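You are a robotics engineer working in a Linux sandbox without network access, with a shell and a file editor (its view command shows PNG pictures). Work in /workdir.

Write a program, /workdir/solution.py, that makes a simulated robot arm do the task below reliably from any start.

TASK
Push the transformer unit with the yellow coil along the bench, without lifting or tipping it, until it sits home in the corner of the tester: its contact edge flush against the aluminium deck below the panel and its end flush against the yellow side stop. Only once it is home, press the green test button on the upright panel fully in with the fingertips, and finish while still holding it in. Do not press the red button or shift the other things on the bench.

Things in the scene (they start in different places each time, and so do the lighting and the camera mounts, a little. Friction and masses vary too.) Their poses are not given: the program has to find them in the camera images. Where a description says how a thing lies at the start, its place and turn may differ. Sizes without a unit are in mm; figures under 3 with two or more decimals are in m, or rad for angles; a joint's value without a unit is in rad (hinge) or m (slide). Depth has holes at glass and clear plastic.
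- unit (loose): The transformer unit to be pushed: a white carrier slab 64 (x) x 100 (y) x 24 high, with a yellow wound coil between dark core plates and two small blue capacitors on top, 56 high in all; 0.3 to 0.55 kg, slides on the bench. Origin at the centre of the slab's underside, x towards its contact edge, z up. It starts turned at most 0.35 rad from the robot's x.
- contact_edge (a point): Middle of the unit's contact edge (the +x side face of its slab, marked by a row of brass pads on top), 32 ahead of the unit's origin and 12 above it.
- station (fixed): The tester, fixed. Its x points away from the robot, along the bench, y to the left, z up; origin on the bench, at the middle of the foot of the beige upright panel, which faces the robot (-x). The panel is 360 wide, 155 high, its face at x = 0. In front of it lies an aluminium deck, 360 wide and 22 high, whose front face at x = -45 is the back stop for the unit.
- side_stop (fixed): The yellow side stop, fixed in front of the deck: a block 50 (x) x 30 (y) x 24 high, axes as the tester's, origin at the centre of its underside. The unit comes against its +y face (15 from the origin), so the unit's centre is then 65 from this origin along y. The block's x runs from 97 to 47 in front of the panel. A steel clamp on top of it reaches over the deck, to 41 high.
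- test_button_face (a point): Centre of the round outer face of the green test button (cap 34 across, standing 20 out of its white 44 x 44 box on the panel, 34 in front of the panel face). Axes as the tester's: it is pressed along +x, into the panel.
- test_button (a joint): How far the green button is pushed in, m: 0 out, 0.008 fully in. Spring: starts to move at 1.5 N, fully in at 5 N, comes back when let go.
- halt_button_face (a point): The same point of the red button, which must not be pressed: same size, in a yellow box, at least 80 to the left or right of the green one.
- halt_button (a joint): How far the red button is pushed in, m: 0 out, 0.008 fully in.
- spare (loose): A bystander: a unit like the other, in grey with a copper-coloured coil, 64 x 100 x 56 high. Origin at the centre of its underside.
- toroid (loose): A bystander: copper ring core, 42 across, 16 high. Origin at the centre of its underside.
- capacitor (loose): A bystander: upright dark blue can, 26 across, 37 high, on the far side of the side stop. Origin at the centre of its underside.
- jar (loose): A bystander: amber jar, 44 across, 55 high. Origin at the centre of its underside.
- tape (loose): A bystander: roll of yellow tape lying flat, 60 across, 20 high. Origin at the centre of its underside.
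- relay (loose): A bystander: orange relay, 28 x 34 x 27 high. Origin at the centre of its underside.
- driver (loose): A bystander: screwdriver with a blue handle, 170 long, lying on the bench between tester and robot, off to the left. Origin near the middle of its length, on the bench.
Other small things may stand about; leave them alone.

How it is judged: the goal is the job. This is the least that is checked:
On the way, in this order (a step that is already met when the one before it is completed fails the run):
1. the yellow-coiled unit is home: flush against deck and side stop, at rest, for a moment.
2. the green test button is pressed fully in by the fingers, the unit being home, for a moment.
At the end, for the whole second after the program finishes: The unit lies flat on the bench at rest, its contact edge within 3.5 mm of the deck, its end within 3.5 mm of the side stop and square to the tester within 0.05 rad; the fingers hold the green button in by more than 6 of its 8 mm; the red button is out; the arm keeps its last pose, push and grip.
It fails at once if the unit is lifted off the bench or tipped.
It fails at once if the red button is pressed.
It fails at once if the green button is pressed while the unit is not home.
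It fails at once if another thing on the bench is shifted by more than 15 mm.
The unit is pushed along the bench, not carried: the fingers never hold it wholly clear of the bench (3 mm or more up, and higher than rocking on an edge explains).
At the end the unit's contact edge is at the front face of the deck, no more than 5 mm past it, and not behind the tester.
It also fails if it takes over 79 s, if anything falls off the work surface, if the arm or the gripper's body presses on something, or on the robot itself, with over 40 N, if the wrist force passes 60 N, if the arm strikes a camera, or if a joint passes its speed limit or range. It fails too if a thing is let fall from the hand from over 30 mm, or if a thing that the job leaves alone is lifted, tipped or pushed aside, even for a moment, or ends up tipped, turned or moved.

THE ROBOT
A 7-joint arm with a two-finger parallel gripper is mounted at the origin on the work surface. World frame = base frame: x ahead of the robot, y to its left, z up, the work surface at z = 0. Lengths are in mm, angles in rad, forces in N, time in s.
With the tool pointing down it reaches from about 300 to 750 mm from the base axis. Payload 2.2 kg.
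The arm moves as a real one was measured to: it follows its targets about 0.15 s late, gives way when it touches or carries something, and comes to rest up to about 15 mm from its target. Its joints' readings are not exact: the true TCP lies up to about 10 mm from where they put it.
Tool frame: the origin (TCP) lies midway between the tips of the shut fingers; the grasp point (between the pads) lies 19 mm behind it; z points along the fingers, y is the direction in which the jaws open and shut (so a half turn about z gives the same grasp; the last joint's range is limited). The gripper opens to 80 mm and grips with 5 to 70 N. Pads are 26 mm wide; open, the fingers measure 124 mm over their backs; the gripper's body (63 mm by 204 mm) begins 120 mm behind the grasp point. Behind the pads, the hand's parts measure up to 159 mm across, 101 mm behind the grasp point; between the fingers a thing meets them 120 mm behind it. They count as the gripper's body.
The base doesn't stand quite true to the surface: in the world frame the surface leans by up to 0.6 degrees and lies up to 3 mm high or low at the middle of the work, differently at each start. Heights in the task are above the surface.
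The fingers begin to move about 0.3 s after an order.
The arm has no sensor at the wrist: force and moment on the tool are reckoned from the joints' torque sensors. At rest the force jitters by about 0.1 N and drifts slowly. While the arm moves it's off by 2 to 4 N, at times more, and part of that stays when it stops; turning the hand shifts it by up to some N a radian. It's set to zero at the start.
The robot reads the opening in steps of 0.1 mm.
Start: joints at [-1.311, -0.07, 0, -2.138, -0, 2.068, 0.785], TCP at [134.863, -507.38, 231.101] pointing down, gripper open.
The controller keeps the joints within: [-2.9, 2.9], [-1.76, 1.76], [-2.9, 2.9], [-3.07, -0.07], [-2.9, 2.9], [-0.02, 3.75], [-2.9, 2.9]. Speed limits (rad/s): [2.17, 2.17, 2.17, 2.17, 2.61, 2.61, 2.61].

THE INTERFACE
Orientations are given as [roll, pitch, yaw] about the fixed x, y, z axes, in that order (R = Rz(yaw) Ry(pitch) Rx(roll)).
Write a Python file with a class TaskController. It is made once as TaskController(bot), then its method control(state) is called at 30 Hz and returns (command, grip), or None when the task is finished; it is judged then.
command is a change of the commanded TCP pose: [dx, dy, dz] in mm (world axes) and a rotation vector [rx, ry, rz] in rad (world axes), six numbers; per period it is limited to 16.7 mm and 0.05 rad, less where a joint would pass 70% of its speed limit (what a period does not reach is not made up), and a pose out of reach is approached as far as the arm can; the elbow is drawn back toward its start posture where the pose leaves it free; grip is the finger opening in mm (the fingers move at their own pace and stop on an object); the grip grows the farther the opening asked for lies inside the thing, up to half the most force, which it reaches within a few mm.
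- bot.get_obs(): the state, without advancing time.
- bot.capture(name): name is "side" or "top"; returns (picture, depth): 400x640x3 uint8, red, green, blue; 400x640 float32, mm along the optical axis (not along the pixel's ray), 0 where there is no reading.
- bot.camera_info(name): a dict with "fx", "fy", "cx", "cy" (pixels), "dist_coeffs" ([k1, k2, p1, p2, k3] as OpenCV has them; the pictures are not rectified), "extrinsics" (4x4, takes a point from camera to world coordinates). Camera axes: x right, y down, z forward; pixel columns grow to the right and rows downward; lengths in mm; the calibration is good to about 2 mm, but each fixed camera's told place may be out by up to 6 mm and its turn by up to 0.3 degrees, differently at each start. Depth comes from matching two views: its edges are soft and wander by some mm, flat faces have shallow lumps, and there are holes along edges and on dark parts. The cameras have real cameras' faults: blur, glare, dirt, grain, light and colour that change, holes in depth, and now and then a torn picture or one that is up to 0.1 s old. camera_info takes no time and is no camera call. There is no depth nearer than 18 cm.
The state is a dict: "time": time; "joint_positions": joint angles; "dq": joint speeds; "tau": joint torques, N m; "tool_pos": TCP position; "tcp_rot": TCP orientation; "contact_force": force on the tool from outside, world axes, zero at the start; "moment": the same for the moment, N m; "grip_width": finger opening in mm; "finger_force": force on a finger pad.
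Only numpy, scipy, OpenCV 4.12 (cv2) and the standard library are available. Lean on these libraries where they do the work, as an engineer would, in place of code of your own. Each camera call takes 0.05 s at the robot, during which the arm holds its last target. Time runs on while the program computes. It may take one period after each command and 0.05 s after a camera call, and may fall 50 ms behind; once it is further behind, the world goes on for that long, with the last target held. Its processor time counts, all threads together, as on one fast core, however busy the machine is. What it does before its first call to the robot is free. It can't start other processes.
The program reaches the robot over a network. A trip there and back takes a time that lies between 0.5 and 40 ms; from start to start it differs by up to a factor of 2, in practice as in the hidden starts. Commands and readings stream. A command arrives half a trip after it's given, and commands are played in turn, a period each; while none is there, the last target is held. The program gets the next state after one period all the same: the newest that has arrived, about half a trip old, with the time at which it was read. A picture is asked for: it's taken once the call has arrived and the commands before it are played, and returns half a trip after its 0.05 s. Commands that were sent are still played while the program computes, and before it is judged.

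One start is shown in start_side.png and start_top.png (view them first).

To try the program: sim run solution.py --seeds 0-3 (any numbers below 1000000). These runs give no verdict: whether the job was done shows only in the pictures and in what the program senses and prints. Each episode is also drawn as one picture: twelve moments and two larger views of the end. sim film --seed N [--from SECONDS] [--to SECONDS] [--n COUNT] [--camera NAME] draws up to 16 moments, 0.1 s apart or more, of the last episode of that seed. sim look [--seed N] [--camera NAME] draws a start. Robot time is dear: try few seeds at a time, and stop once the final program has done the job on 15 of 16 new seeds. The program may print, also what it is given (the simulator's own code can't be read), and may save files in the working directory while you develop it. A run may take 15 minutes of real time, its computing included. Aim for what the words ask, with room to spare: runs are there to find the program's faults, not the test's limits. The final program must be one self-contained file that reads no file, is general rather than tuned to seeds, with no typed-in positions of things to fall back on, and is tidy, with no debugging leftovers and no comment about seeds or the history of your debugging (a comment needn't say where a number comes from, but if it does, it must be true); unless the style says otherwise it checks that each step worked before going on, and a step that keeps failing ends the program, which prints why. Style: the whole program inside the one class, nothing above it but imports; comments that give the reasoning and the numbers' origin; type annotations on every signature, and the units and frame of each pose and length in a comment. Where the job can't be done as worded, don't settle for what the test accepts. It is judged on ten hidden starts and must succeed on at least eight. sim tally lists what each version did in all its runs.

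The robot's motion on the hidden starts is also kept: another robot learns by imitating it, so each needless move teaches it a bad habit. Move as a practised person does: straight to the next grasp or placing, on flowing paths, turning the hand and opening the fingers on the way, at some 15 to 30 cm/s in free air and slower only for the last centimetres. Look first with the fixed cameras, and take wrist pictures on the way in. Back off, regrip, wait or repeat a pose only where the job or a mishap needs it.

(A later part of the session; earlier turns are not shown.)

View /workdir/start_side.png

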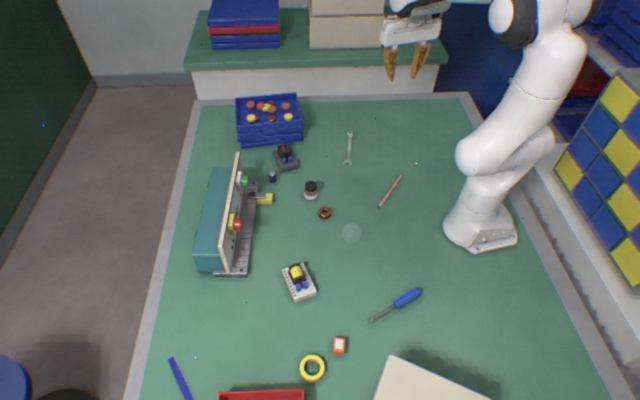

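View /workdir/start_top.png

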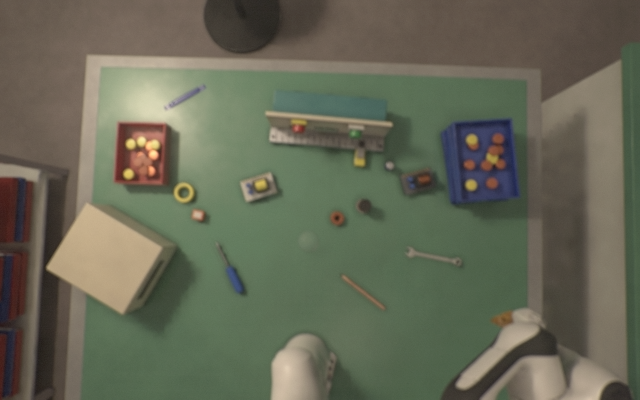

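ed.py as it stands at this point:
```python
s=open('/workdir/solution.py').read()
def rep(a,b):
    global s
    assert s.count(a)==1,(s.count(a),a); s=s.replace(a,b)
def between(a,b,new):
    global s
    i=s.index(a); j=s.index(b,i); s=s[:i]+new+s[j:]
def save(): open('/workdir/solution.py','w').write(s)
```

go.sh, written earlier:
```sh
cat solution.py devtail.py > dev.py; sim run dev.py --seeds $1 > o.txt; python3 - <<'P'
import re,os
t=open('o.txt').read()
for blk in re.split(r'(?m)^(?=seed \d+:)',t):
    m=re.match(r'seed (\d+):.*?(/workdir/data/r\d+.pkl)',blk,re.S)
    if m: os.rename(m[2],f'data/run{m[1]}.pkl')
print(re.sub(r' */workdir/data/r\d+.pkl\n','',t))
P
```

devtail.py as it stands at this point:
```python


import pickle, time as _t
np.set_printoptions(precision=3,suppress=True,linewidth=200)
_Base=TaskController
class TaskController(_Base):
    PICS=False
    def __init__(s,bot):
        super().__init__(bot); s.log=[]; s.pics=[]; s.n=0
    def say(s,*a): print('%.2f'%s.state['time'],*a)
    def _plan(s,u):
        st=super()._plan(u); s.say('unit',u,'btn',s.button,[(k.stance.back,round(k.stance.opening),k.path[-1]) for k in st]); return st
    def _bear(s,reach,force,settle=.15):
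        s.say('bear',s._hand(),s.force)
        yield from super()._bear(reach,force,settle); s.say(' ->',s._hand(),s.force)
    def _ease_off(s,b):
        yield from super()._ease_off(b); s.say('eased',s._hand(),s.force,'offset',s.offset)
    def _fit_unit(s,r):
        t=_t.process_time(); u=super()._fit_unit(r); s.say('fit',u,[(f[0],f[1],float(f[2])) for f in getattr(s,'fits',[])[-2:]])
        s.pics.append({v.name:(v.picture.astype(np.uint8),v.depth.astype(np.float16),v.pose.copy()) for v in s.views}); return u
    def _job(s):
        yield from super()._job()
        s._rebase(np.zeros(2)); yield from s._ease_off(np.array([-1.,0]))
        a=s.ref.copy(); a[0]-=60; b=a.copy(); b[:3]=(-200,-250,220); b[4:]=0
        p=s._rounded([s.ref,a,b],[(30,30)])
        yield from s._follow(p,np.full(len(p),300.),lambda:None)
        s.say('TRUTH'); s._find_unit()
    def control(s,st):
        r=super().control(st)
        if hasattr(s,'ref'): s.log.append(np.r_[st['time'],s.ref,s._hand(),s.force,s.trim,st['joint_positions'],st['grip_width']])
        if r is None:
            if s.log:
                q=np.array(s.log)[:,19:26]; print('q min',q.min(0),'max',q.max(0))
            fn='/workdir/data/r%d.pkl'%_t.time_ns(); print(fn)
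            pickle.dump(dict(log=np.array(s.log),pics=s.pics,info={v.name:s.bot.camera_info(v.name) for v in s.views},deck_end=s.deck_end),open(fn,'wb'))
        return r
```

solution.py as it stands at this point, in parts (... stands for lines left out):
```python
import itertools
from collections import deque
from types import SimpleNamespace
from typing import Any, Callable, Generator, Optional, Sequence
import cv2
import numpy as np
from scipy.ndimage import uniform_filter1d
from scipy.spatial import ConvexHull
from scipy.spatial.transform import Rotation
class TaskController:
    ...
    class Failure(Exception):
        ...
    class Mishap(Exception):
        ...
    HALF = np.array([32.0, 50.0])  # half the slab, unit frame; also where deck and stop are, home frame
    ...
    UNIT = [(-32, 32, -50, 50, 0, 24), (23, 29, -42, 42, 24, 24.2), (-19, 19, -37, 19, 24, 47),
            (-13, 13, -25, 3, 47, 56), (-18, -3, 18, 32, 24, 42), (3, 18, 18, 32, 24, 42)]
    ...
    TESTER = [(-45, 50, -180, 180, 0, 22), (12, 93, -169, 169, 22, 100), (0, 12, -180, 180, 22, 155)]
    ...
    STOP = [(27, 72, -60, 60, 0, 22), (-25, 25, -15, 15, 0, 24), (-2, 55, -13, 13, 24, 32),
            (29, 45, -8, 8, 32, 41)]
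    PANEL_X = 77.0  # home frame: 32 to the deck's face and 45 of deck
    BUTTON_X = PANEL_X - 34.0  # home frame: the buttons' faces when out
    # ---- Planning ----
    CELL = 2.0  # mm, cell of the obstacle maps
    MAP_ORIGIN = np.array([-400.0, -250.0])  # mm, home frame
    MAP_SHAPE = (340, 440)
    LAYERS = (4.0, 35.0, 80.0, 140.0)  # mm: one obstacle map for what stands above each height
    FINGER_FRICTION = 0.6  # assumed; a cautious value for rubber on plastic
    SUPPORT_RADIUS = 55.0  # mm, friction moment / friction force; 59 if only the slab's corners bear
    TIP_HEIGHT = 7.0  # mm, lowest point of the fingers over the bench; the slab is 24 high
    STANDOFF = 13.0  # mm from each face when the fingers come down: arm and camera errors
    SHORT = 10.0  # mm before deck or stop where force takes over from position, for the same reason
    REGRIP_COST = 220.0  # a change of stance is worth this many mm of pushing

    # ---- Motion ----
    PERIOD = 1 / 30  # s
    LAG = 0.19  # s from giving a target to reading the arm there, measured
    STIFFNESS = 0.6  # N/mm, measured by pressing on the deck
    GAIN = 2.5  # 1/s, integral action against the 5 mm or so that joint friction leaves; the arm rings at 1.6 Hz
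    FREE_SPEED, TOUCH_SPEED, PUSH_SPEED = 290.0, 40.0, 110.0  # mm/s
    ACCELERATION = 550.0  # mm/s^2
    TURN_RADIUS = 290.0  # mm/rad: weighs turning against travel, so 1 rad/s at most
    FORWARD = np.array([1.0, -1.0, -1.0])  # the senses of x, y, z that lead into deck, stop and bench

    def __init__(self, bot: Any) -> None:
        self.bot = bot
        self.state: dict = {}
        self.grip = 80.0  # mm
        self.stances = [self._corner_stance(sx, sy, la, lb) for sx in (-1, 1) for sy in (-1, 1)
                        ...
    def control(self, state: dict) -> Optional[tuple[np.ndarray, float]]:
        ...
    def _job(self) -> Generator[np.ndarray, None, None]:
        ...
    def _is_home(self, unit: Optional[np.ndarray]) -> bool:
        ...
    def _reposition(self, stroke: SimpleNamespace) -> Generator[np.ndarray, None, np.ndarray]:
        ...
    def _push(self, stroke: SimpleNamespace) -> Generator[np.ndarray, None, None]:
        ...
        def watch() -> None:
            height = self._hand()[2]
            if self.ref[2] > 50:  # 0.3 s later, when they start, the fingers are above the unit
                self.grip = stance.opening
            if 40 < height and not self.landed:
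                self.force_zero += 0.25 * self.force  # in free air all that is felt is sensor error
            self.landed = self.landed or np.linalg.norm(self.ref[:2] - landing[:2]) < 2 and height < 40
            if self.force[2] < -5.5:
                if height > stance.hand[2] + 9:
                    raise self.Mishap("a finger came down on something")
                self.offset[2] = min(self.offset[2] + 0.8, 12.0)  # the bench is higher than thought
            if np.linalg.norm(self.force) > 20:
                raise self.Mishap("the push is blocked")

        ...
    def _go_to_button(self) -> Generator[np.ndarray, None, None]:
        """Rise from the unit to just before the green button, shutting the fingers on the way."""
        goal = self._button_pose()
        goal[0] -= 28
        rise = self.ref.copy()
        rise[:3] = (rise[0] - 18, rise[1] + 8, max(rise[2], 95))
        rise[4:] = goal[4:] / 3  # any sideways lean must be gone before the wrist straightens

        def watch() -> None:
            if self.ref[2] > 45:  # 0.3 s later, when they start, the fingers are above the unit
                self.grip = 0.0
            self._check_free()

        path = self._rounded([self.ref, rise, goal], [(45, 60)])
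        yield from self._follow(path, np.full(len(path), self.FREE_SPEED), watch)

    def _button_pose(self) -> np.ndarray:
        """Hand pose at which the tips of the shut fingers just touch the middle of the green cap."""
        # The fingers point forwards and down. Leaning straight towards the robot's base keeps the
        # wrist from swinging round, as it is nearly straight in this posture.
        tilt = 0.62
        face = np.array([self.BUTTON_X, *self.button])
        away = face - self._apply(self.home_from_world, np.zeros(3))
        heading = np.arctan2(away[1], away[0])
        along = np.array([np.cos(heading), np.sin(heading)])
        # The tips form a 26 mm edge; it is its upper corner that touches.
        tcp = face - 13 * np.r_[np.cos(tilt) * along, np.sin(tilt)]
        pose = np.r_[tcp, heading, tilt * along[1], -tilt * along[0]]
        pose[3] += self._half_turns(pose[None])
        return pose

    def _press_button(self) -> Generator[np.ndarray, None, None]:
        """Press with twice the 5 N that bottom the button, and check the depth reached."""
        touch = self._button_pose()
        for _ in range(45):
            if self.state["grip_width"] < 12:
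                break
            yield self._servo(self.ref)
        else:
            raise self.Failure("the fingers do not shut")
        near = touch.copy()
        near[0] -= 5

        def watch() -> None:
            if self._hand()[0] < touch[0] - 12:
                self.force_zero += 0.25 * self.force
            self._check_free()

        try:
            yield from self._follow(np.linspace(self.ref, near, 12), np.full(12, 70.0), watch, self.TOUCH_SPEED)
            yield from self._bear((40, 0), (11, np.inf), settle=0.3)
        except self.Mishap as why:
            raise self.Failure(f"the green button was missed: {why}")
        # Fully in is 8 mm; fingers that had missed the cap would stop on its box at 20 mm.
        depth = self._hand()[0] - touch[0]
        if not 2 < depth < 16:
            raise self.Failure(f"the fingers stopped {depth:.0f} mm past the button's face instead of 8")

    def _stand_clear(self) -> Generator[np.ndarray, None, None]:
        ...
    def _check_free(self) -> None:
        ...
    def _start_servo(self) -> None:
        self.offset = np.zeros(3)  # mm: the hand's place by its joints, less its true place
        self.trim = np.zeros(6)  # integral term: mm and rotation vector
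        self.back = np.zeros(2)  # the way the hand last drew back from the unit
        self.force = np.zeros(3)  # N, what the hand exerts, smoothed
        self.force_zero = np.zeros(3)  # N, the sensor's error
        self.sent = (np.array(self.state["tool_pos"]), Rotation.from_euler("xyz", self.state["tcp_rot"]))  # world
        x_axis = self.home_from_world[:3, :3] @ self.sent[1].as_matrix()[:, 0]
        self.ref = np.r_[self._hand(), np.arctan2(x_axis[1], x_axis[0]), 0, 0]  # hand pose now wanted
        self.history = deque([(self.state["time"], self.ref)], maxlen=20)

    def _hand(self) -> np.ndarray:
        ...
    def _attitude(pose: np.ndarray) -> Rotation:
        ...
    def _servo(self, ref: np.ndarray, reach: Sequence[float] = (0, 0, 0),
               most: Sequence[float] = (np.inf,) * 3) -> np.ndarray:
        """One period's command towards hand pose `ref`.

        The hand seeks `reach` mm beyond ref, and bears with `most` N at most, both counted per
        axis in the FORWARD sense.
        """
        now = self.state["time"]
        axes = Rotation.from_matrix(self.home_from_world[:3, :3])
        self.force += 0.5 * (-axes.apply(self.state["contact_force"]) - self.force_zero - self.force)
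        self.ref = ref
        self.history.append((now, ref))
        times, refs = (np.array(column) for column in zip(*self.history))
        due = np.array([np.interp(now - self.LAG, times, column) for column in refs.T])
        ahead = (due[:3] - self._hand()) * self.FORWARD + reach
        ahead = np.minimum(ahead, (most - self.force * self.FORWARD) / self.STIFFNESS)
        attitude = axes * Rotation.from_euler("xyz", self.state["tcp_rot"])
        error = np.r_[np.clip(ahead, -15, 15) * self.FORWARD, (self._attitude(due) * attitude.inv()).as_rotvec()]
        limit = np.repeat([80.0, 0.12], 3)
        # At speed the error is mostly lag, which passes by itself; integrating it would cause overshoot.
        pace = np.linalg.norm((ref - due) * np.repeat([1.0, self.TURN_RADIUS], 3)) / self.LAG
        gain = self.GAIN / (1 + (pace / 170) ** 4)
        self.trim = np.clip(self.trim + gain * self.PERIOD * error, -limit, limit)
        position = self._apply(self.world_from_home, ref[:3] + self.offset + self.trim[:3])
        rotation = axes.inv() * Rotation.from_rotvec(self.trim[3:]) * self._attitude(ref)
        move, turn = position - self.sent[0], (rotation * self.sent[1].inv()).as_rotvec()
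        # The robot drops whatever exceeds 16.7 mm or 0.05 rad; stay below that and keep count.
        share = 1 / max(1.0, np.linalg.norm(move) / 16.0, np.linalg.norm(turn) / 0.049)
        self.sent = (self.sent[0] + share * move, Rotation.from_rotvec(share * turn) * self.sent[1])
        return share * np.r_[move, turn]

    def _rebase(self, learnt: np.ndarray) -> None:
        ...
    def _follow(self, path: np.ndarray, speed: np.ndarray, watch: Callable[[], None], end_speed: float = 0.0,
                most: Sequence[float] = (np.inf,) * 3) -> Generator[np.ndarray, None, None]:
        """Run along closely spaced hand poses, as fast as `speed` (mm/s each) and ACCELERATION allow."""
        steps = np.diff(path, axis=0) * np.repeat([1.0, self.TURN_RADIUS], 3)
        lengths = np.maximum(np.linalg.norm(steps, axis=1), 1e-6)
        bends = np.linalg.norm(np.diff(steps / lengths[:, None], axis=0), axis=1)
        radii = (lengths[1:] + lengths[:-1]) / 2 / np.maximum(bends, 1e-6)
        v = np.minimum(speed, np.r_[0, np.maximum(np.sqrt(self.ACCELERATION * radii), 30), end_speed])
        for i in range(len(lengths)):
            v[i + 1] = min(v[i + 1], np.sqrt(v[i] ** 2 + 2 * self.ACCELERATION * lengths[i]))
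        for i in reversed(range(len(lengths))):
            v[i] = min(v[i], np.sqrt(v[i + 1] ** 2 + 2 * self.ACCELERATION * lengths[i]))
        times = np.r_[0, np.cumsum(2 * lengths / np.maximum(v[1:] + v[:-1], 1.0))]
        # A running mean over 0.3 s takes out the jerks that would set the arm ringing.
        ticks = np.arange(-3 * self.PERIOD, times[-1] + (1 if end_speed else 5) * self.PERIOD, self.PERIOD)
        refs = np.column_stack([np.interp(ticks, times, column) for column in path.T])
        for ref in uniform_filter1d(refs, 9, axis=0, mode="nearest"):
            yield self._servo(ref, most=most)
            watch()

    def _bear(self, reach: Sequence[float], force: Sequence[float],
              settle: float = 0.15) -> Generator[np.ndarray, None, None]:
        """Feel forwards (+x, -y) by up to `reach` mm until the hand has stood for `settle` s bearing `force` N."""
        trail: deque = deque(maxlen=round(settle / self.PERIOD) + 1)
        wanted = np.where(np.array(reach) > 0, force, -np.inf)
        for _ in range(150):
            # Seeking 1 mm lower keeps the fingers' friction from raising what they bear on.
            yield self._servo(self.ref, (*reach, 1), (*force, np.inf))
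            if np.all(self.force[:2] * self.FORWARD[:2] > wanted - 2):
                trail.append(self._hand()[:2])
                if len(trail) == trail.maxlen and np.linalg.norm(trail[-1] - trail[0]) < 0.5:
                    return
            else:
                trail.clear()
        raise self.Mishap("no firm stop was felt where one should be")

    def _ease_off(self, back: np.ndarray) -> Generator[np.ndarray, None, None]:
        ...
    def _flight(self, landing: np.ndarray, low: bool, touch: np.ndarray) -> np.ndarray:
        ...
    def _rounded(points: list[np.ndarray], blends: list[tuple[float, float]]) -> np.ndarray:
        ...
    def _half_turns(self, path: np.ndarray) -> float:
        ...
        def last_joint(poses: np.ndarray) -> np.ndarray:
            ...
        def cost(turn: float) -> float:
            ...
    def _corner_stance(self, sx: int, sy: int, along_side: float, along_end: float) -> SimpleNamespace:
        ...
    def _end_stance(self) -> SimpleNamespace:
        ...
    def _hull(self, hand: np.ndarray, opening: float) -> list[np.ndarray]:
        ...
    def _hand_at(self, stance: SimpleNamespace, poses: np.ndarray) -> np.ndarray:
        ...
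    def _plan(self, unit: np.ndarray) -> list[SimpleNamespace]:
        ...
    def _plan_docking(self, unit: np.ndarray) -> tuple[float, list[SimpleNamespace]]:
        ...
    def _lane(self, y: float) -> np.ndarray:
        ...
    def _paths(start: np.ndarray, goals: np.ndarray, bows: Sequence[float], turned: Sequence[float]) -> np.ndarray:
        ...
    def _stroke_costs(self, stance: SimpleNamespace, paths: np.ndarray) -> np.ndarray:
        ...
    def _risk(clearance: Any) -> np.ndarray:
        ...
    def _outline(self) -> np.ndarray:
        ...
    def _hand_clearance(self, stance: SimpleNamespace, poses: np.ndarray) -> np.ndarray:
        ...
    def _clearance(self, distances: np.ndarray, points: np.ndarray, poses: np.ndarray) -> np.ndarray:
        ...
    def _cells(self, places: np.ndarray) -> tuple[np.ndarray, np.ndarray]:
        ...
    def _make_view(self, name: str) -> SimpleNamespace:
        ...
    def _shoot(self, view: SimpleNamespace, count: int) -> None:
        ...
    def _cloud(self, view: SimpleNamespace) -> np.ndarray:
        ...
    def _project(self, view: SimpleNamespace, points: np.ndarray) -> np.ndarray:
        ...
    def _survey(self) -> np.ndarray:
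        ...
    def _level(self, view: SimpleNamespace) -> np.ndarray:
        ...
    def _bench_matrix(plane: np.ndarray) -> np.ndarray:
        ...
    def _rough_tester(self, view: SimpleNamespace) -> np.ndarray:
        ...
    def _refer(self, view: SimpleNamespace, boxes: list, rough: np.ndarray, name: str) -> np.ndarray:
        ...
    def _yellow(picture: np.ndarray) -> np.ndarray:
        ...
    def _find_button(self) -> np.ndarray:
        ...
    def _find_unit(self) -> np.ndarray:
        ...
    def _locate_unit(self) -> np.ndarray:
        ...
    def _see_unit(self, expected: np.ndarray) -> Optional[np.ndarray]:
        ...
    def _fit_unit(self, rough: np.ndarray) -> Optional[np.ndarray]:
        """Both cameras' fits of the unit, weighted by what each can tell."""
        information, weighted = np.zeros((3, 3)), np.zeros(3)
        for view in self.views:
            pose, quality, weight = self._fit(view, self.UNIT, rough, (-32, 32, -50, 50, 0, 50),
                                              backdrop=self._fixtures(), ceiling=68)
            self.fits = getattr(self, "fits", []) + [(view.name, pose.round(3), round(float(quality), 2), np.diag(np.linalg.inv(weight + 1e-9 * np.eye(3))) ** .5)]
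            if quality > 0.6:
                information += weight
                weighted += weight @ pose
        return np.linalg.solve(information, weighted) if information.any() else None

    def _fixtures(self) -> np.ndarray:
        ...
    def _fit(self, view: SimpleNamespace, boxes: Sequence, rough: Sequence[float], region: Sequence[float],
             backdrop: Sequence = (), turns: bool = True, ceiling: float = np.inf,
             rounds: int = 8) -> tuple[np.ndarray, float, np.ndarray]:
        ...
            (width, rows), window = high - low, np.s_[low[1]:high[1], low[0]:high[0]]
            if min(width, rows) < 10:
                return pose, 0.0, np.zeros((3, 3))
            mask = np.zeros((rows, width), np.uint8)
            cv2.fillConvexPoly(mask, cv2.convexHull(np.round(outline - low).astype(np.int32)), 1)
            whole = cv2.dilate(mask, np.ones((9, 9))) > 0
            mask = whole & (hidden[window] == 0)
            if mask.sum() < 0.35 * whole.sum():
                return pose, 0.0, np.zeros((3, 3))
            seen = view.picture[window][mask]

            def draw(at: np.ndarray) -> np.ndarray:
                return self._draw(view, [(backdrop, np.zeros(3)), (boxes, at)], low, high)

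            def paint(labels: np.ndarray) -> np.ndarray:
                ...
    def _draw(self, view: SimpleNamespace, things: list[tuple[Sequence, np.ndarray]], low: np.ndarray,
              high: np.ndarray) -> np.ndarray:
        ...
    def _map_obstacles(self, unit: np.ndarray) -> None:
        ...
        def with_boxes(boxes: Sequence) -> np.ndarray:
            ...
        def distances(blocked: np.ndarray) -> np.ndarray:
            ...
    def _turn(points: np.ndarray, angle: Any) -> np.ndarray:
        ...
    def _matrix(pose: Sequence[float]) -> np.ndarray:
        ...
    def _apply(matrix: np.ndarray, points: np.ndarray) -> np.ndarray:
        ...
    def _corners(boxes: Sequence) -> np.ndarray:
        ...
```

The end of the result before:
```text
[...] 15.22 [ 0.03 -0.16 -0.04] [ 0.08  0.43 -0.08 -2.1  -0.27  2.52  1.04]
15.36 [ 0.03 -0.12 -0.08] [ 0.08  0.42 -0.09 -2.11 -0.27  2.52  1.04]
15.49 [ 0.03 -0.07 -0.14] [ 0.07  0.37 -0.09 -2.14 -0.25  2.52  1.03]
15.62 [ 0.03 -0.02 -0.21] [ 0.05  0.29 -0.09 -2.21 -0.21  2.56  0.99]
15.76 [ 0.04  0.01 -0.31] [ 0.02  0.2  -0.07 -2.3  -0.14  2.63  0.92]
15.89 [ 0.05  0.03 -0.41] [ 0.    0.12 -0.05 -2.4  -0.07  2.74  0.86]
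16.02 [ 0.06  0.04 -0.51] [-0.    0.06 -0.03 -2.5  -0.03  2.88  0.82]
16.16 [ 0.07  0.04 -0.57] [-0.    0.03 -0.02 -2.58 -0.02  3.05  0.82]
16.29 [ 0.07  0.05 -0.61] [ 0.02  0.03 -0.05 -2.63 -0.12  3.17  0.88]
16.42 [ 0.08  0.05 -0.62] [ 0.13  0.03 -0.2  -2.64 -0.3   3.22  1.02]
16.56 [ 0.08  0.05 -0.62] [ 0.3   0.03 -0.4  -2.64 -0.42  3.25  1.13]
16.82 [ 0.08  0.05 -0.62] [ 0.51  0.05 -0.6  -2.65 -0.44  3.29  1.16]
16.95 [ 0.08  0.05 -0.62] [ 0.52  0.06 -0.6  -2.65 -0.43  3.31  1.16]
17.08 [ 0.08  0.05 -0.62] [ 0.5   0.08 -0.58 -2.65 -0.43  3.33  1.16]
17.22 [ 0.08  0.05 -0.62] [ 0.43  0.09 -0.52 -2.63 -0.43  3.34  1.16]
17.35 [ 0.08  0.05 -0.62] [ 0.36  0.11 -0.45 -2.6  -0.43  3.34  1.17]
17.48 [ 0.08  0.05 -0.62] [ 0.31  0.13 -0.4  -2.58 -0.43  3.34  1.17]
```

```bash
cd /workdir; python3 - <<'E'
from ed import *
rep("        self.offset = np.zeros(3)  # mm: the hand's place by its joints, less its true place","        self.offset = self.USUAL_OFFSET.copy()  # mm: the hand's place by its joints, less its true place")
rep("    FORWARD = np","    USUAL_OFFSET = np.array([5.0, -2.0, 4.0])  # mm, mean error of the TCP's reading, measured by touch\n    FORWARD = np")
rep("""        self.trim = np.clip(self.trim + gain""","""        if ref[2] > 18:  # and in height it would end in a knock on the bench
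            error[2] /= 1 + (pace / 60) ** 4
        self.slip = np.linalg.norm(error[:2])  # mm that the hand is off its way, sideways
        self.trim = np.clip(self.trim + gain""")
between("        for ref in uniform_filter1d","    def _bear","""        refs = uniform_filter1d(refs, 9, axis=0, mode="nearest")
        tick, rate = 0.0, 1.0
        while tick < len(refs) - 1:
            # Just before coming down between things, ease off if the hand has yet to find its line.
            sinking = 22 < self.ref[2] < 70 and refs[int(tick) + 1, 2] < refs[int(tick), 2]
            rate += 0.2 * (np.clip(1.8 - self.slip / 5, 0.25, 1.0) ** sinking - rate)
            tick += rate
            yield self._servo(np.array([np.interp(tick, range(len(refs)), column) for column in refs.T]), most=most)
            watch()

""")
rep("        self.back = np.zeros(2)  # the way","        self.slip = 0.0\n        self.back = np.zeros(2)  # the way")
rep("STANDOFF = 13.0","STANDOFF = 14.0")
rep("TIP_HEIGHT = 7.0","TIP_HEIGHT = 7.5")
rep("""            # Seeking 1 mm lower keeps the fingers' friction from raising what they bear on.
            yield self._servo(self.ref, (*reach, 1), (*force, np.inf))""","""            # The limit downwards keeps the fingertips from dragging on the bench.
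            yield self._servo(self.ref, (*reach, 0), (*force, 4))""")
rep("tilt = 0.62","tilt = 0.38")
rep("goal[0] -= 28","goal[0] -= 48")
rep("""        rise[4:] = goal[4:] / 3  # any sideways lean must be gone before the wrist straightens
""","")
rep("rise[0] - 18, rise[1] + 8","rise[0] - 12, rise[1] + 8")
rep("""            yield from self._follow(np.linspace(self.ref, near, 12), np.full(12, 70.0), watch, self.TOUCH_SPEED)""","""            yield from self._follow(np.linspace(self.ref, near, 12), np.full(12, self.PUSH_SPEED), watch,
                                    self.TOUCH_SPEED)""")
rep("""            if self.force[2] < -5.5:
                if height > stance.hand[2] + 9:
                    raise self.Mishap("a finger came down on something")
                self.offset[2] = min(self.offset[2] + 0.8, 12.0)  # the bench is higher than thought
""","""            if self.force[2] < -4.5:
                if height > stance.hand[2] + 7:
                    raise self.Mishap("a finger came down on something")
                self.offset[2] = min(self.offset[2] + 0.7, 12.0)  # the bench is higher than thought
""")
rep("""            if mask.sum() < 0.35 * whole.sum():""","""            self.vis = mask.sum() / whole.sum()
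            if mask.sum() < 0.3 * whole.sum():""")
rep("np.diag(np.linalg.inv(weight + 1e-9 * np.eye(3))) ** .5)]","round(float(self.vis), 2))]")
save()
s=open('/workdir/devtail.py').read()
s=s.replace("float(f[2]))","float(f[2]),f[3])")
s=s.replace("s.say('TRUTH'); s._find_unit()","""s.say('TRUTH'); s._find_unit()
        if not s.TOUCH: return
        h=s._hand_at(s.stances[6],np.array([[-150,120,0.]]))[0]; h[:2]=s.u0[:2]; h[2]=28; h[3]+=s._half_turns(h[None]); s.grip=30
        a=h.copy(); a[2]=200 if h[0]>-10 else 120
        p=s._rounded([s.ref,a,h],[(60,60)]); yield from s._follow(p,np.full(len(p),250.),lambda:None)
        for i in range(70):
            h=h.copy(); h[2]-=.7; yield s._servo(h)
            if i<12: s.force_zero+=.25*s.force
            elif s.force[2]<-3: break
        s.say('ZERR %.1f'%(s._hand()[2]+s.offset[2]-2.3))""")
s=s.replace("PICS=False","TOUCH=True").replace("st=super()._plan(u);","s.u0=getattr(s,'u0',u); st=super()._plan(u);")
s=s.replace("s.say(' ->',s._hand(),s.force)","s.say(' ->',s._hand(),s.force)\n        if s.TOUCH and s.ref[2]<50 and reach[1]>0: s._see_unit(np.zeros(3))")
open('/workdir/devtail.py','w').write(s)
E
bash go.sh 0,5,23,8,15,30
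```

```text
seed 0: ran (45.43 s, 0.54 s of it while the program computed)
  peaks (forces smoothed over 0.04 s; joint_speed as a share of its limit): {'wrist_N': 16.59, 'joint_speed': 0.45}
  printed:
    0.09 fit [-117.032   85.118    0.535] [('top', array([-115.313,   85.202,    0.532]), 0.91, 1.0), ('side', array([-117.843,   85.217,    0.532]), 0.92, 1.0)]
    0.09 unit [-117.032   85.118    0.535] btn [ 87.253 130.208] [(array([-1.,  1.]), 77, array([-10.,  25.,   0.]))]
    7.49 bear [-40.906  50.513   9.727] [-0.862 -2.281 -0.113]
    9.53  -> [-25.008  20.819   7.73 ] [ 9.256 -8.951 -1.631]
    9.53 fit [-1.271  0.3    0.026] [('top', array([-1.271,  0.3  ,  0.026]), 0.85, 0.53), ('side', array([0., 0., 0.]), 0.0, 0.3)]
    9.92 eased [-26.743  23.707   8.49 ] [ 3.288 -2.088  0.467] offset [ 5.295 -3.165  4.   ]
    11.95 fit [-0.064  0.649  0.066] [('top', array([0.648, 2.87 , 0.116]), 0.78, 0.48), ('side', array([-1.124, -0.247,  0.036]), 0.82, 0.58)]
    11.95 fit [0.276 0.052 0.072] [('top', array([0.147, 1.721, 0.134]), 0.8, 0.47), ('side', array([-0.888, -0.439,  0.038]), 0.81, 0.57)]
    The unit is not home but at [0.28 0.05 0.07]; pushing again.
    11.95 unit [0.276 0.052 0.072] btn [ 87.253 130.208] [(array([-1.,  1.]), 34, array([0.276, 0.052, 0.072]))]
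    15.14 bear [-37.455  46.448   9.247] [0.421 0.342 0.183]
    15.84  -> [-32.049  43.298  10.03 ] [10.243 -9.059 -3.184]
    15.84 fit [-0.042  1.669  0.073] [('top', array([-0.042,  1.669,  0.073]), 0.76, 0.8), ('side', array([0., 0., 0.]), 0.0, 0.19)]
    16.24 eased [-31.829  46.599   9.61 ] [ 6.194 -2.975 -2.678] offset [ 4.01  -5.128  4.   ]
    18.41 fit [-0.088  0.244  0.06 ] [('top', array([1.272, 2.792, 0.148]), 0.77, 0.45), ('side', array([-1.02 , -0.441,  0.033]), 0.81, 0.58)]
    18.41 fit [-0.089  0.745  0.06 ] [('top', array([1.08 , 3.551, 0.144]), 0.77, 0.45), ('side', array([-0.92 , -0.391,  0.034]), 0.81, 0.56)]
    The unit is not home but at [-0.09  0.75  0.06]; pushing again.
    18.41 unit [-0.089  0.745  0.06 ] btn [ 87.253 130.208] [(array([-1.,  1.]), 77, array([-0.089,  0.745,  0.06 ]))]
    21.43 bear [-31.12   25.111   8.621] [ 1.622 -1.11  -1.097]
    21.99  -> [-26.071  22.304   9.794] [10.68  -8.837 -2.676]
    21.99 fit [-0.02   0.445  0.059] [('top', array([-0.792,  0.698,  0.029]), 0.84, 0.56), ('side', array([ 4.955, -3.68 ,  0.157]), 0.74, 0.37)]
    22.38 eased [-26.506  23.319   9.291] [ 7.283 -2.785 -2.965] offset [ 3.242 -4.809  4.   ]
    24.38 fit [0.089 1.06  0.082] [('top', array([0.474, 3.306, 0.124]), 0.79, 0.47), ('side', array([-1.235, -0.044,  0.037]), 0.82, 0.59)]
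    24.38 fit [-0.259  0.166  0.058] [('top', array([0.085, 1.338, 0.129]), 0.78, 0.46), ('side', array([-0.945, -0.201,  0.036]), 0.81, 0.58)]
    The unit is not home but at [-0.26  0.17  0.06]; pushing again.
    24.38 unit [-0.259  0.166  0.058] btn [ 87.253 130.208] [(array([-1.,  1.]), 34, array([-0.259,  0.166,  0.058]))]
    27.60 bear [-37.776  47.251   8.948] [-0.216 -1.034 -0.53 ]
    28.27  -> [-29.842  45.289  10.16 ] [11.141 -8.684 -4.11 ]
    28.27 fit [-0.471  1.584  0.053] [('top', array([-0.471,  1.584,  0.053]), 0.76, 0.81), ('side', array([0., 0., 0.]), 0.0, 0.17)]
    28.66 eased [-31.937  46.628   9.69 ] [ 5.954 -2.838 -3.319] offset [ 4.163 -4.782  4.   ]
    30.86 fit [-0.46  -0.088  0.05 ] [('top', array([0.258, 0.829, 0.087]), 0.77, 0.45), ('side', array([-0.981, -0.426,  0.036]), 0.81, 0.58)]
    30.86 fit [0.005 0.307 0.069] [('top', array([0.335, 2.626, 0.126]), 0.78, 0.44), ('side', array([-1.091, -0.344,  0.035]), 0.82, 0.58)]
    The unit is not home but at [0.   0.31 0.07]; pushing again.
    30.86 unit [0.005 0.307 0.069] btn [ 87.253 130.208] [(array([-1.,  1.]), 34, array([0.005, 0.307, 0.069]))]
    34.08 bear [-37.722  46.834   9.013] [0.653 0.433 1.047]
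    34.78  -> [-30.943  44.888  10.115] [10.738 -9.193 -3.739]
    34.78 fit [-0.205  1.601  0.065] [('top', array([-0.205,  1.601,  0.065]), 0.77, 0.8), ('side', array([0., 0., 0.]), 0.0, 0.19)]
    35.18 eased [-31.744  46.646   9.752] [ 5.999 -2.543 -3.035] offset [ 3.984 -5.155  4.   ]
    37.35 fit [-0.169  0.541  0.063] [('top', array([0.691, 2.663, 0.153]), 0.77, 0.49), ('side', array([-1.075, -0.332,  0.033]), 0.81, 0.6)]
    37.35 fit [0.107 0.24  0.064] [('top', array([0.315, 2.235, 0.138]), 0.77, 0.46), ('side', array([-0.879, -0.491,  0.033]), 0.81, 0.54)]
    The unit is not home but at [0.11 0.24 0.06]; pushing again.
    37.35 unit [0.107 0.24  0.064] btn [ 87.253 130.208] [(array([-1.,  1.]), 34, array([0.107, 0.24 , 0.064]))]
    40.57 bear [-37.71   47.187   8.902] [ 0.58  -0.672  0.423]
    41.23  -> [-30.652  45.601  10.045] [11.24  -8.688 -3.789]
    41.23 fit [0.224 1.83  0.078] [('top', array([0.224, 1.83 , 0.078]), 0.77, 0.8), ('side', array([0., 0., 0.]), 0.0, 0.19)]
    41.62 eased [-32.01   46.642   9.528] [ 6.179 -2.993 -2.796] offset [ 4.096 -4.816  4.   ]
    43.83 fit [-0.357  0.862  0.067] [('top', array([0.623, 2.884, 0.117]), 0.78, 0.46), ('side', array([-1.27 ,  0.297,  0.037]), 0.81, 0.62)]
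    43.83 fit [-0.553 -0.195  0.057] [('top', array([-0.838,  0.484,  0.108]), 0.79, 0.43), ('side', array([-0.924, -0.368,  0.039]), 0.8, 0.57)]
    The unit is not home but at [-0.55 -0.2   0.06]; pushing again.
    Stopped at 43.8 s: the unit would not go home, so the button was left alone
    q min [-1.311 -0.515 -0.078 -2.851 -0.482  2.068  0.743] max [ 0.357  0.307  0.755 -2.138  0.36   2.923  2.085]
seed 5: ran (23.37 s, 0.47 s of it while the program computed)
  peaks (forces smoothed over 0.04 s; joint_speed as a share of its limit): {'wrist_N': 14.84, 'joint_speed': 0.47}
  printed:
    0.09 fit [-164.325  188.712   -0.048] [('top', array([-165.353,  188.721,   -0.039]), 0.85, 1.0), ('side', array([-163.763,  188.733,   -0.047]), 0.86, 1.0)]
    0.09 unit [-164.325  188.712   -0.048] btn [ 92.596 125.372] [(array([-1.,  1.]), 73, array([-10.,  25.,   0.]))]
    7.92 bear [-48.784  51.045   9.787] [ 1.176 -0.428  0.327]
    9.78  -> [-28.348  15.749   7.116] [ 9.185 -9.317 -3.755]
    9.78 fit [ 3.68  -2.139  0.04 ] [('top', array([ 0.623, -1.391,  0.107]), 0.85, 0.39), ('side', array([11.752, -1.897, -0.036]), 0.82, 0.44)]
    10.18 eased [-34.953  20.126   7.291] [ 2.166 -3.338  0.132] offset [ 9.853 -5.085  4.   ]
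    12.02 fit [-0.046 -0.208 -0.026] [('top', array([2.967, 0.162, 0.076]), 0.87, 0.47), ('side', array([-1.565, -0.254, -0.088]), 0.89, 0.56)]
    12.83 bear [  8.613  89.631 126.511] [ 0.265 -0.505 -0.941]
    13.97  -> [ 38.204  89.911 120.159] [ 9.847  0.616 -3.995]
    Done at 14.0 s: unit home, green button held in.
    14.23 eased [ 37.212  89.597 118.43 ] [ 4.985 -0.225 -2.43 ] offset [ 9.853 -5.085  4.   ]
    16.70 TRUTH
    16.70 fit [-1.837 -0.359 -0.034] [('top', array([-2.103, -0.437, -0.032]), 0.9, 1.0), ('side', array([-1.621, -0.288, -0.032]), 0.93, 1.0)]
    22.05 ZERR 0.6
    q min [-1.311 -0.536 -0.257 -2.792 -0.623  2.068  0.179] max [ 0.444  0.349  0.918 -2.138  0.306  2.876  2.365]
seed 23: ran (32.55 s, 0.53 s of it while the program computed)
  peaks (forces smoothed over 0.04 s; joint_speed as a share of its limit): {'wrist_N': 16.01, 'joint_speed': 0.5}
  printed:
    0.10 fit [-151.636  -20.103    0.079] [('top', array([-152.375,  -19.426,    0.074]), 0.9, 1.0), ('side', array([-150.993,  -21.008,    0.089]), 0.87, 1.0)]
    0.10 unit [-151.636  -20.103    0.079] btn [-63.917 126.905] [(array([-1.,  1.]), 77, array([-10.,  25.,   0.]))]
    6.78 bear [-46.303  44.978   9.168] [ 2.109  1.207 -0.899]
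    8.11  -> [-21.667  27.307   6.72 ] [ 9.953 -8.99  -3.71 ]
    8.11 fit [-3.166  2.311  0.004] [('top', array([-3.166,  2.311,  0.004]), 0.88, 0.54), ('side', array([0., 0., 0.]), 0.0, 0.18)]
    8.50 eased [-27.183  23.236   6.612] [ 3.186 -3.073 -0.125] offset [8.637 3.323 4.   ]
    10.40 fit [-4.11   2.267  0.06 ] [('top', array([-3.707,  3.674,  0.014]), 0.91, 0.48), ('side', array([-4.112,  1.326,  0.091]), 0.87, 1.0)]
    10.40 fit [-4.126  2.395  0.058] [('top', array([-3.68 ,  3.649,  0.015]), 0.91, 0.5), ('side', array([-4.11 ,  1.298,  0.09 ]), 0.87, 1.0)]
    The unit is not home but at [-4.13  2.39  0.06]; pushing again.
    10.40 unit [-4.126  2.395  0.058] btn [-63.917 126.905] [(array([-1.,  1.]), 77, array([-4.126,  2.395,  0.058]))]
    13.11 bear [-34.253  26.125  10.431] [ 0.262 -0.383  0.552]
    14.51  -> [-26.766  19.362  10.498] [11.679 -8.665 -4.5  ]
    14.51 fit [-3.205  2.177  0.008] [('top', array([-3.205,  2.177,  0.008]), 0.9, 0.54), ('side', array([ 0.247, -0.01 ,  0.061]), 0.0, 0.29)]
    14.90 eased [-27.563  22.599   9.209] [ 2.851 -3.365 -3.511] offset [7.174 0.7   4.   ]
    16.77 fit [-3.357  1.999  0.051] [('top', array([-3.167,  2.721,  0.013]), 0.92, 0.6), ('side', array([-3.422,  1.193,  0.088]), 0.86, 1.0)]
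    16.77 fit [-3.37   1.977  0.049] [('top', array([-3.174,  2.697,  0.012]), 0.92, 0.55), ('side', array([-3.413,  1.135,  0.088]), 0.86, 1.0)]
    The unit is not home but at [-3.37  1.98  0.05]; pushing again.
    16.77 unit [-3.37   1.977  0.049] btn [-63.917 126.905] [(array([-1.,  1.]), 73, array([-3.37 ,  1.977,  0.049]))]
    19.42 bear [-40.563  22.541  10.157] [-0.851  0.064  0.16 ]
    20.18  -> [-31.532  18.184  10.551] [10.595 -8.459 -4.864]
    20.18 fit [-1.336  1.352  0.001] [('top', array([-1.383,  1.71 , -0.042]), 0.9, 0.5), ('side', array([ 2.072, -0.306,  0.114]), 0.87, 0.44)]
    20.57 eased [-34.685  20.234  10.042] [ 6.424 -1.395 -4.666] offset [8.844 0.049 4.   ]
    22.31 fit [-1.64   1.519  0.026] [('top', array([-1.795,  2.205, -0.012]), 0.93, 0.52), ('side', array([-1.095,  0.748,  0.059]), 0.87, 1.0)]
    23.07 bear [  6.956 -66.218 131.876] [-0.618 -0.157 -0.808]
    24.40  -> [ 40.325 -65.683 122.742] [ 9.943  2.094 -6.304]
    Done at 24.4 s: unit home, green button held in.
    24.67 eased [ 39.31  -65.69  121.859] [ 5.668  1.811 -4.98 ] offset [8.844 0.049 4.   ]
    26.73 TRUTH
    26.73 fit [-1.649  1.259  0.037] [('top', array([-2.261,  1.81 ,  0.01 ]), 0.88, 0.99), ('side', array([-1.004,  0.688,  0.058]), 0.87, 1.0)]
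    31.24 ZERR 2.3
    q min [-1.311 -0.543 -0.182 -2.863 -0.612  2.068  0.472] max [ 0.351  0.403  0.902 -2.138  0.31   2.903  2.116]
seed 8: ran (20.76 s, 0.53 s of it while the program computed)
  peaks (forces smoothed over 0.04 s; joint_speed as a share of its limit): {'wrist_N': 15.61, 'joint_speed': 0.37}
  printed:
    0.09 fit [-75.044  81.804  -0.132] [('top', array([-74.867,  81.645,  -0.125]), 0.95, 1.0), ('side', array([-75.239,  82.027,  -0.137]), 0.91, 1.0)]
    0.09 unit [-75.044  81.804  -0.132] btn [ 94.257 128.165] [(array([-1.,  1.]), 73, array([-10.,  25.,   0.]))]
    6.22 bear [-45.007  50.51   10.399] [1.189 0.178 0.63 ]
    7.75  -> [-27.966  20.775   8.444] [ 9.893 -9.34  -6.798]
    7.75 fit [-2.453  3.318 -0.09 ] [('top', array([0., 0., 0.]), 0.0, 0.28), ('side', array([-2.453,  3.318, -0.09 ]), 0.79, 0.5)]
    8.15 eased [-34.059  20.017   8.234] [ 6.252 -2.976 -4.757] offset [10.235 -0.06   4.   ]
    9.82 fit [0.03  0.32  0.012] [('top', array([1.313, 0.089, 0.   ]), 0.93, 0.58), ('side', array([-0.984,  0.54 ,  0.002]), 0.87, 0.65)]
    10.57 bear [  6.298  93.659 130.961] [-0.46  -0.055 -0.371]
    11.71  -> [ 38.045  94.145 123.403] [10.471 -1.429 -5.195]
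    Done at 11.7 s: unit home, green button held in.
    11.97 eased [ 36.639  94.119 121.216] [ 4.983 -0.815 -2.87 ] offset [10.235 -0.06   4.   ]
    14.47 TRUTH
    14.47 fit [-2.071 -0.433 -0.022] [('top', array([-3.269, -0.63 , -0.025]), 0.92, 1.0), ('side', array([-1.047, -0.234, -0.016]), 0.89, 0.98)]
    19.44 ZERR 2.0
    q min [-1.311 -0.429 -0.267 -2.736 -0.531  2.068  0.126] max [ 0.102  0.378  0.644 -2.138  0.194  2.864  1.817]
seed 15: ran (29.0 s, 0.33 s of it while the program computed)
  peaks (forces smoothed over 0.04 s; joint_speed as a share of its limit): {'wrist_N': 11.96, 'joint_speed': 0.4}
  printed:
    0.07 fit [-65.467 380.437   0.304] [('top', array([-66.117, 380.842,   0.298]), 0.94, 1.0), ('side', array([-64.819, 380.022,   0.311]), 0.87, 1.0)]
    0.07 unit [-65.467 380.437   0.304] btn [133.415 125.138] [(array([-1.,  1.]), 74, array([-10., 135.,   0.])), (array([0., 1.]), 0, array([12., 10.,  0.]))]
    8.04 bear [-31.686 171.504  10.308] [ 0.711 -0.708  1.016]
    9.31  -> [-10.336 166.28    9.839] [ 8.368  0.776 -5.1  ]
    9.57 eased [-20.419 167.395   9.124] [ 5.407  2.622 -3.513] offset [13.685 -2.     4.   ]
    13.74 bear [ 0.179 74.675  8.764] [ 1.96  -0.823  1.059]
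    14.84  -> [ 0.703 48.325  8.81 ] [ 2.046 -9.163 -0.367]
    14.84 fit [-0.243  1.376 -0.059] [('top', array([-0.243,  1.376, -0.059]), 0.71, 0.36), ('side', array([0., 0., 0.]), 0.0, 0.23)]
    15.23 eased [ 0.696 56.757  8.752] [ 1.335 -3.765 -0.26 ] offset [13.685 -9.175  4.   ]
    16.90 fit [-0.106 -0.235  0.009] [('top', array([ 0.131, -0.41 ,  0.031]), 0.84, 0.78), ('side', array([-0.674,  1.051, -0.031]), 0.82, 0.49)]
    17.67 bear [  7.961 134.075 130.33 ] [ 0.053 -0.82  -0.762]
    18.87  -> [ 37.052 131.466 120.654] [ 9.876 -0.369 -5.936]
    Done at 18.9 s: unit home, green button held in.
    19.13 eased [ 36.075 131.724 119.71 ] [ 6.437  0.128 -4.791] offset [13.685 -9.175  4.   ]
    21.73 TRUTH
    21.73 fit [ 0.355 -0.156 -0.002] [('top', array([ 0.115, -0.207, -0.002]), 0.79, 1.0), ('side', array([ 0.697, -0.042,  0.002]), 0.79, 0.99)]
    27.68 ZERR 0.3
    q min [-1.311 -0.511 -0.392 -2.741 -0.595  2.068 -0.013] max [ 0.413  0.424  0.806 -2.072  0.258  2.94   2.326]
seed 30: ran (31.31 s, 0.92 s of it while the program computed)
  peaks (forces smoothed over 0.04 s; joint_speed as a share of its limit): {'wrist_N': 19.32, 'joint_speed': 0.48}
  printed:
    0.10 fit [ 24.795 282.321   0.531] [('top', array([ 23.673, 280.367,   0.534]), 0.92, 1.0), ('side', array([ 25.573, 285.31 ,   0.525]), 0.78, 1.0)]
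    0.10 unit [ 24.795 282.321   0.531] btn [ 77.337 124.635] [(array([1., 1.]), 77, array([-105.   ,  215.   ,    0.266])), (array([-1.,  1.]), 77, array([-10.,  25.,   0.]))]
    9.39 eased [-88.813 244.461  12.21 ] [-0.277  1.522 -0.391] offset [ 5. -2.  4.]
    9.39 fit [-109.126  210.471    0.197] [('top', array([-109.126,  210.471,    0.197]), 0.92, 0.68), ('side', array([-105.   ,  215.   ,    0.266]), 0.0, 0.18)]
    9.39 unit [-109.126  210.471    0.197] btn [ 77.337 124.635] [(array([-1.,  1.]), 77, array([-10.,  25.,   0.]))]
    15.35 bear [-37.562  53.015  10.216] [ 0.021 -1.433  0.428]
    17.42  -> [-25.452  16.681   8.957] [12.669 -8.91  -8.071]
    17.42 fit [ 1.095 -1.67   0.042] [('top', array([0., 0., 0.]), 0.0, 0.19), ('side', array([ 1.095, -1.67 ,  0.042]), 0.9, 0.34)]
    17.81 eased [-26.61   23.665   7.935] [ 6.618 -2.586 -5.984] offset [10.189 -2.931  4.   ]
    19.54 fit [-0.406 -0.214 -0.003] [('top', array([-0.349, -0.178, -0.004]), 0.89, 0.44), ('side', array([-0.518, -0.268, -0.004]), 0.79, 0.62)]
    20.30 bear [  6.361  77.269 129.286] [ 0.025  0.077 -0.299]
    21.50  -> [ 37.582  76.918 120.715] [10.394  0.282 -6.166]
    Done at 21.5 s: unit home, green button held in.
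    21.77 eased [ 36.522  76.927 119.089] [ 5.103 -0.158 -4.399] offset [10.189 -2.931  4.   ]
    24.20 TRUTH
    24.20 fit [-1.528 -0.774 -0.014] [('top', array([-1.907, -0.793, -0.008]), 0.9, 1.0), ('side', array([-0.811, -0.824, -0.015]), 0.81, 0.99)]
    30.00 ZERR 4.3
    q min [-1.311 -0.488 -0.261 -2.567 -0.335  1.708  0.143] max [ 0.454  0.921  0.477 -1.082  0.087  2.884  1.843]
seed 0 drawn, picture: /workdir/pics/film_47_0.png
seed 5 drawn, picture: /workdir/pics/film_47_5.png
seed 8 drawn, picture: /workdir/pics/film_47_8.png
seed 15 drawn, picture: /workdir/pics/film_47_15.png
seed 23 drawn, picture: /workdir/pics/film_47_23.png
seed 30 drawn, picture: /workdir/pics/film_47_30.png
6 run
```

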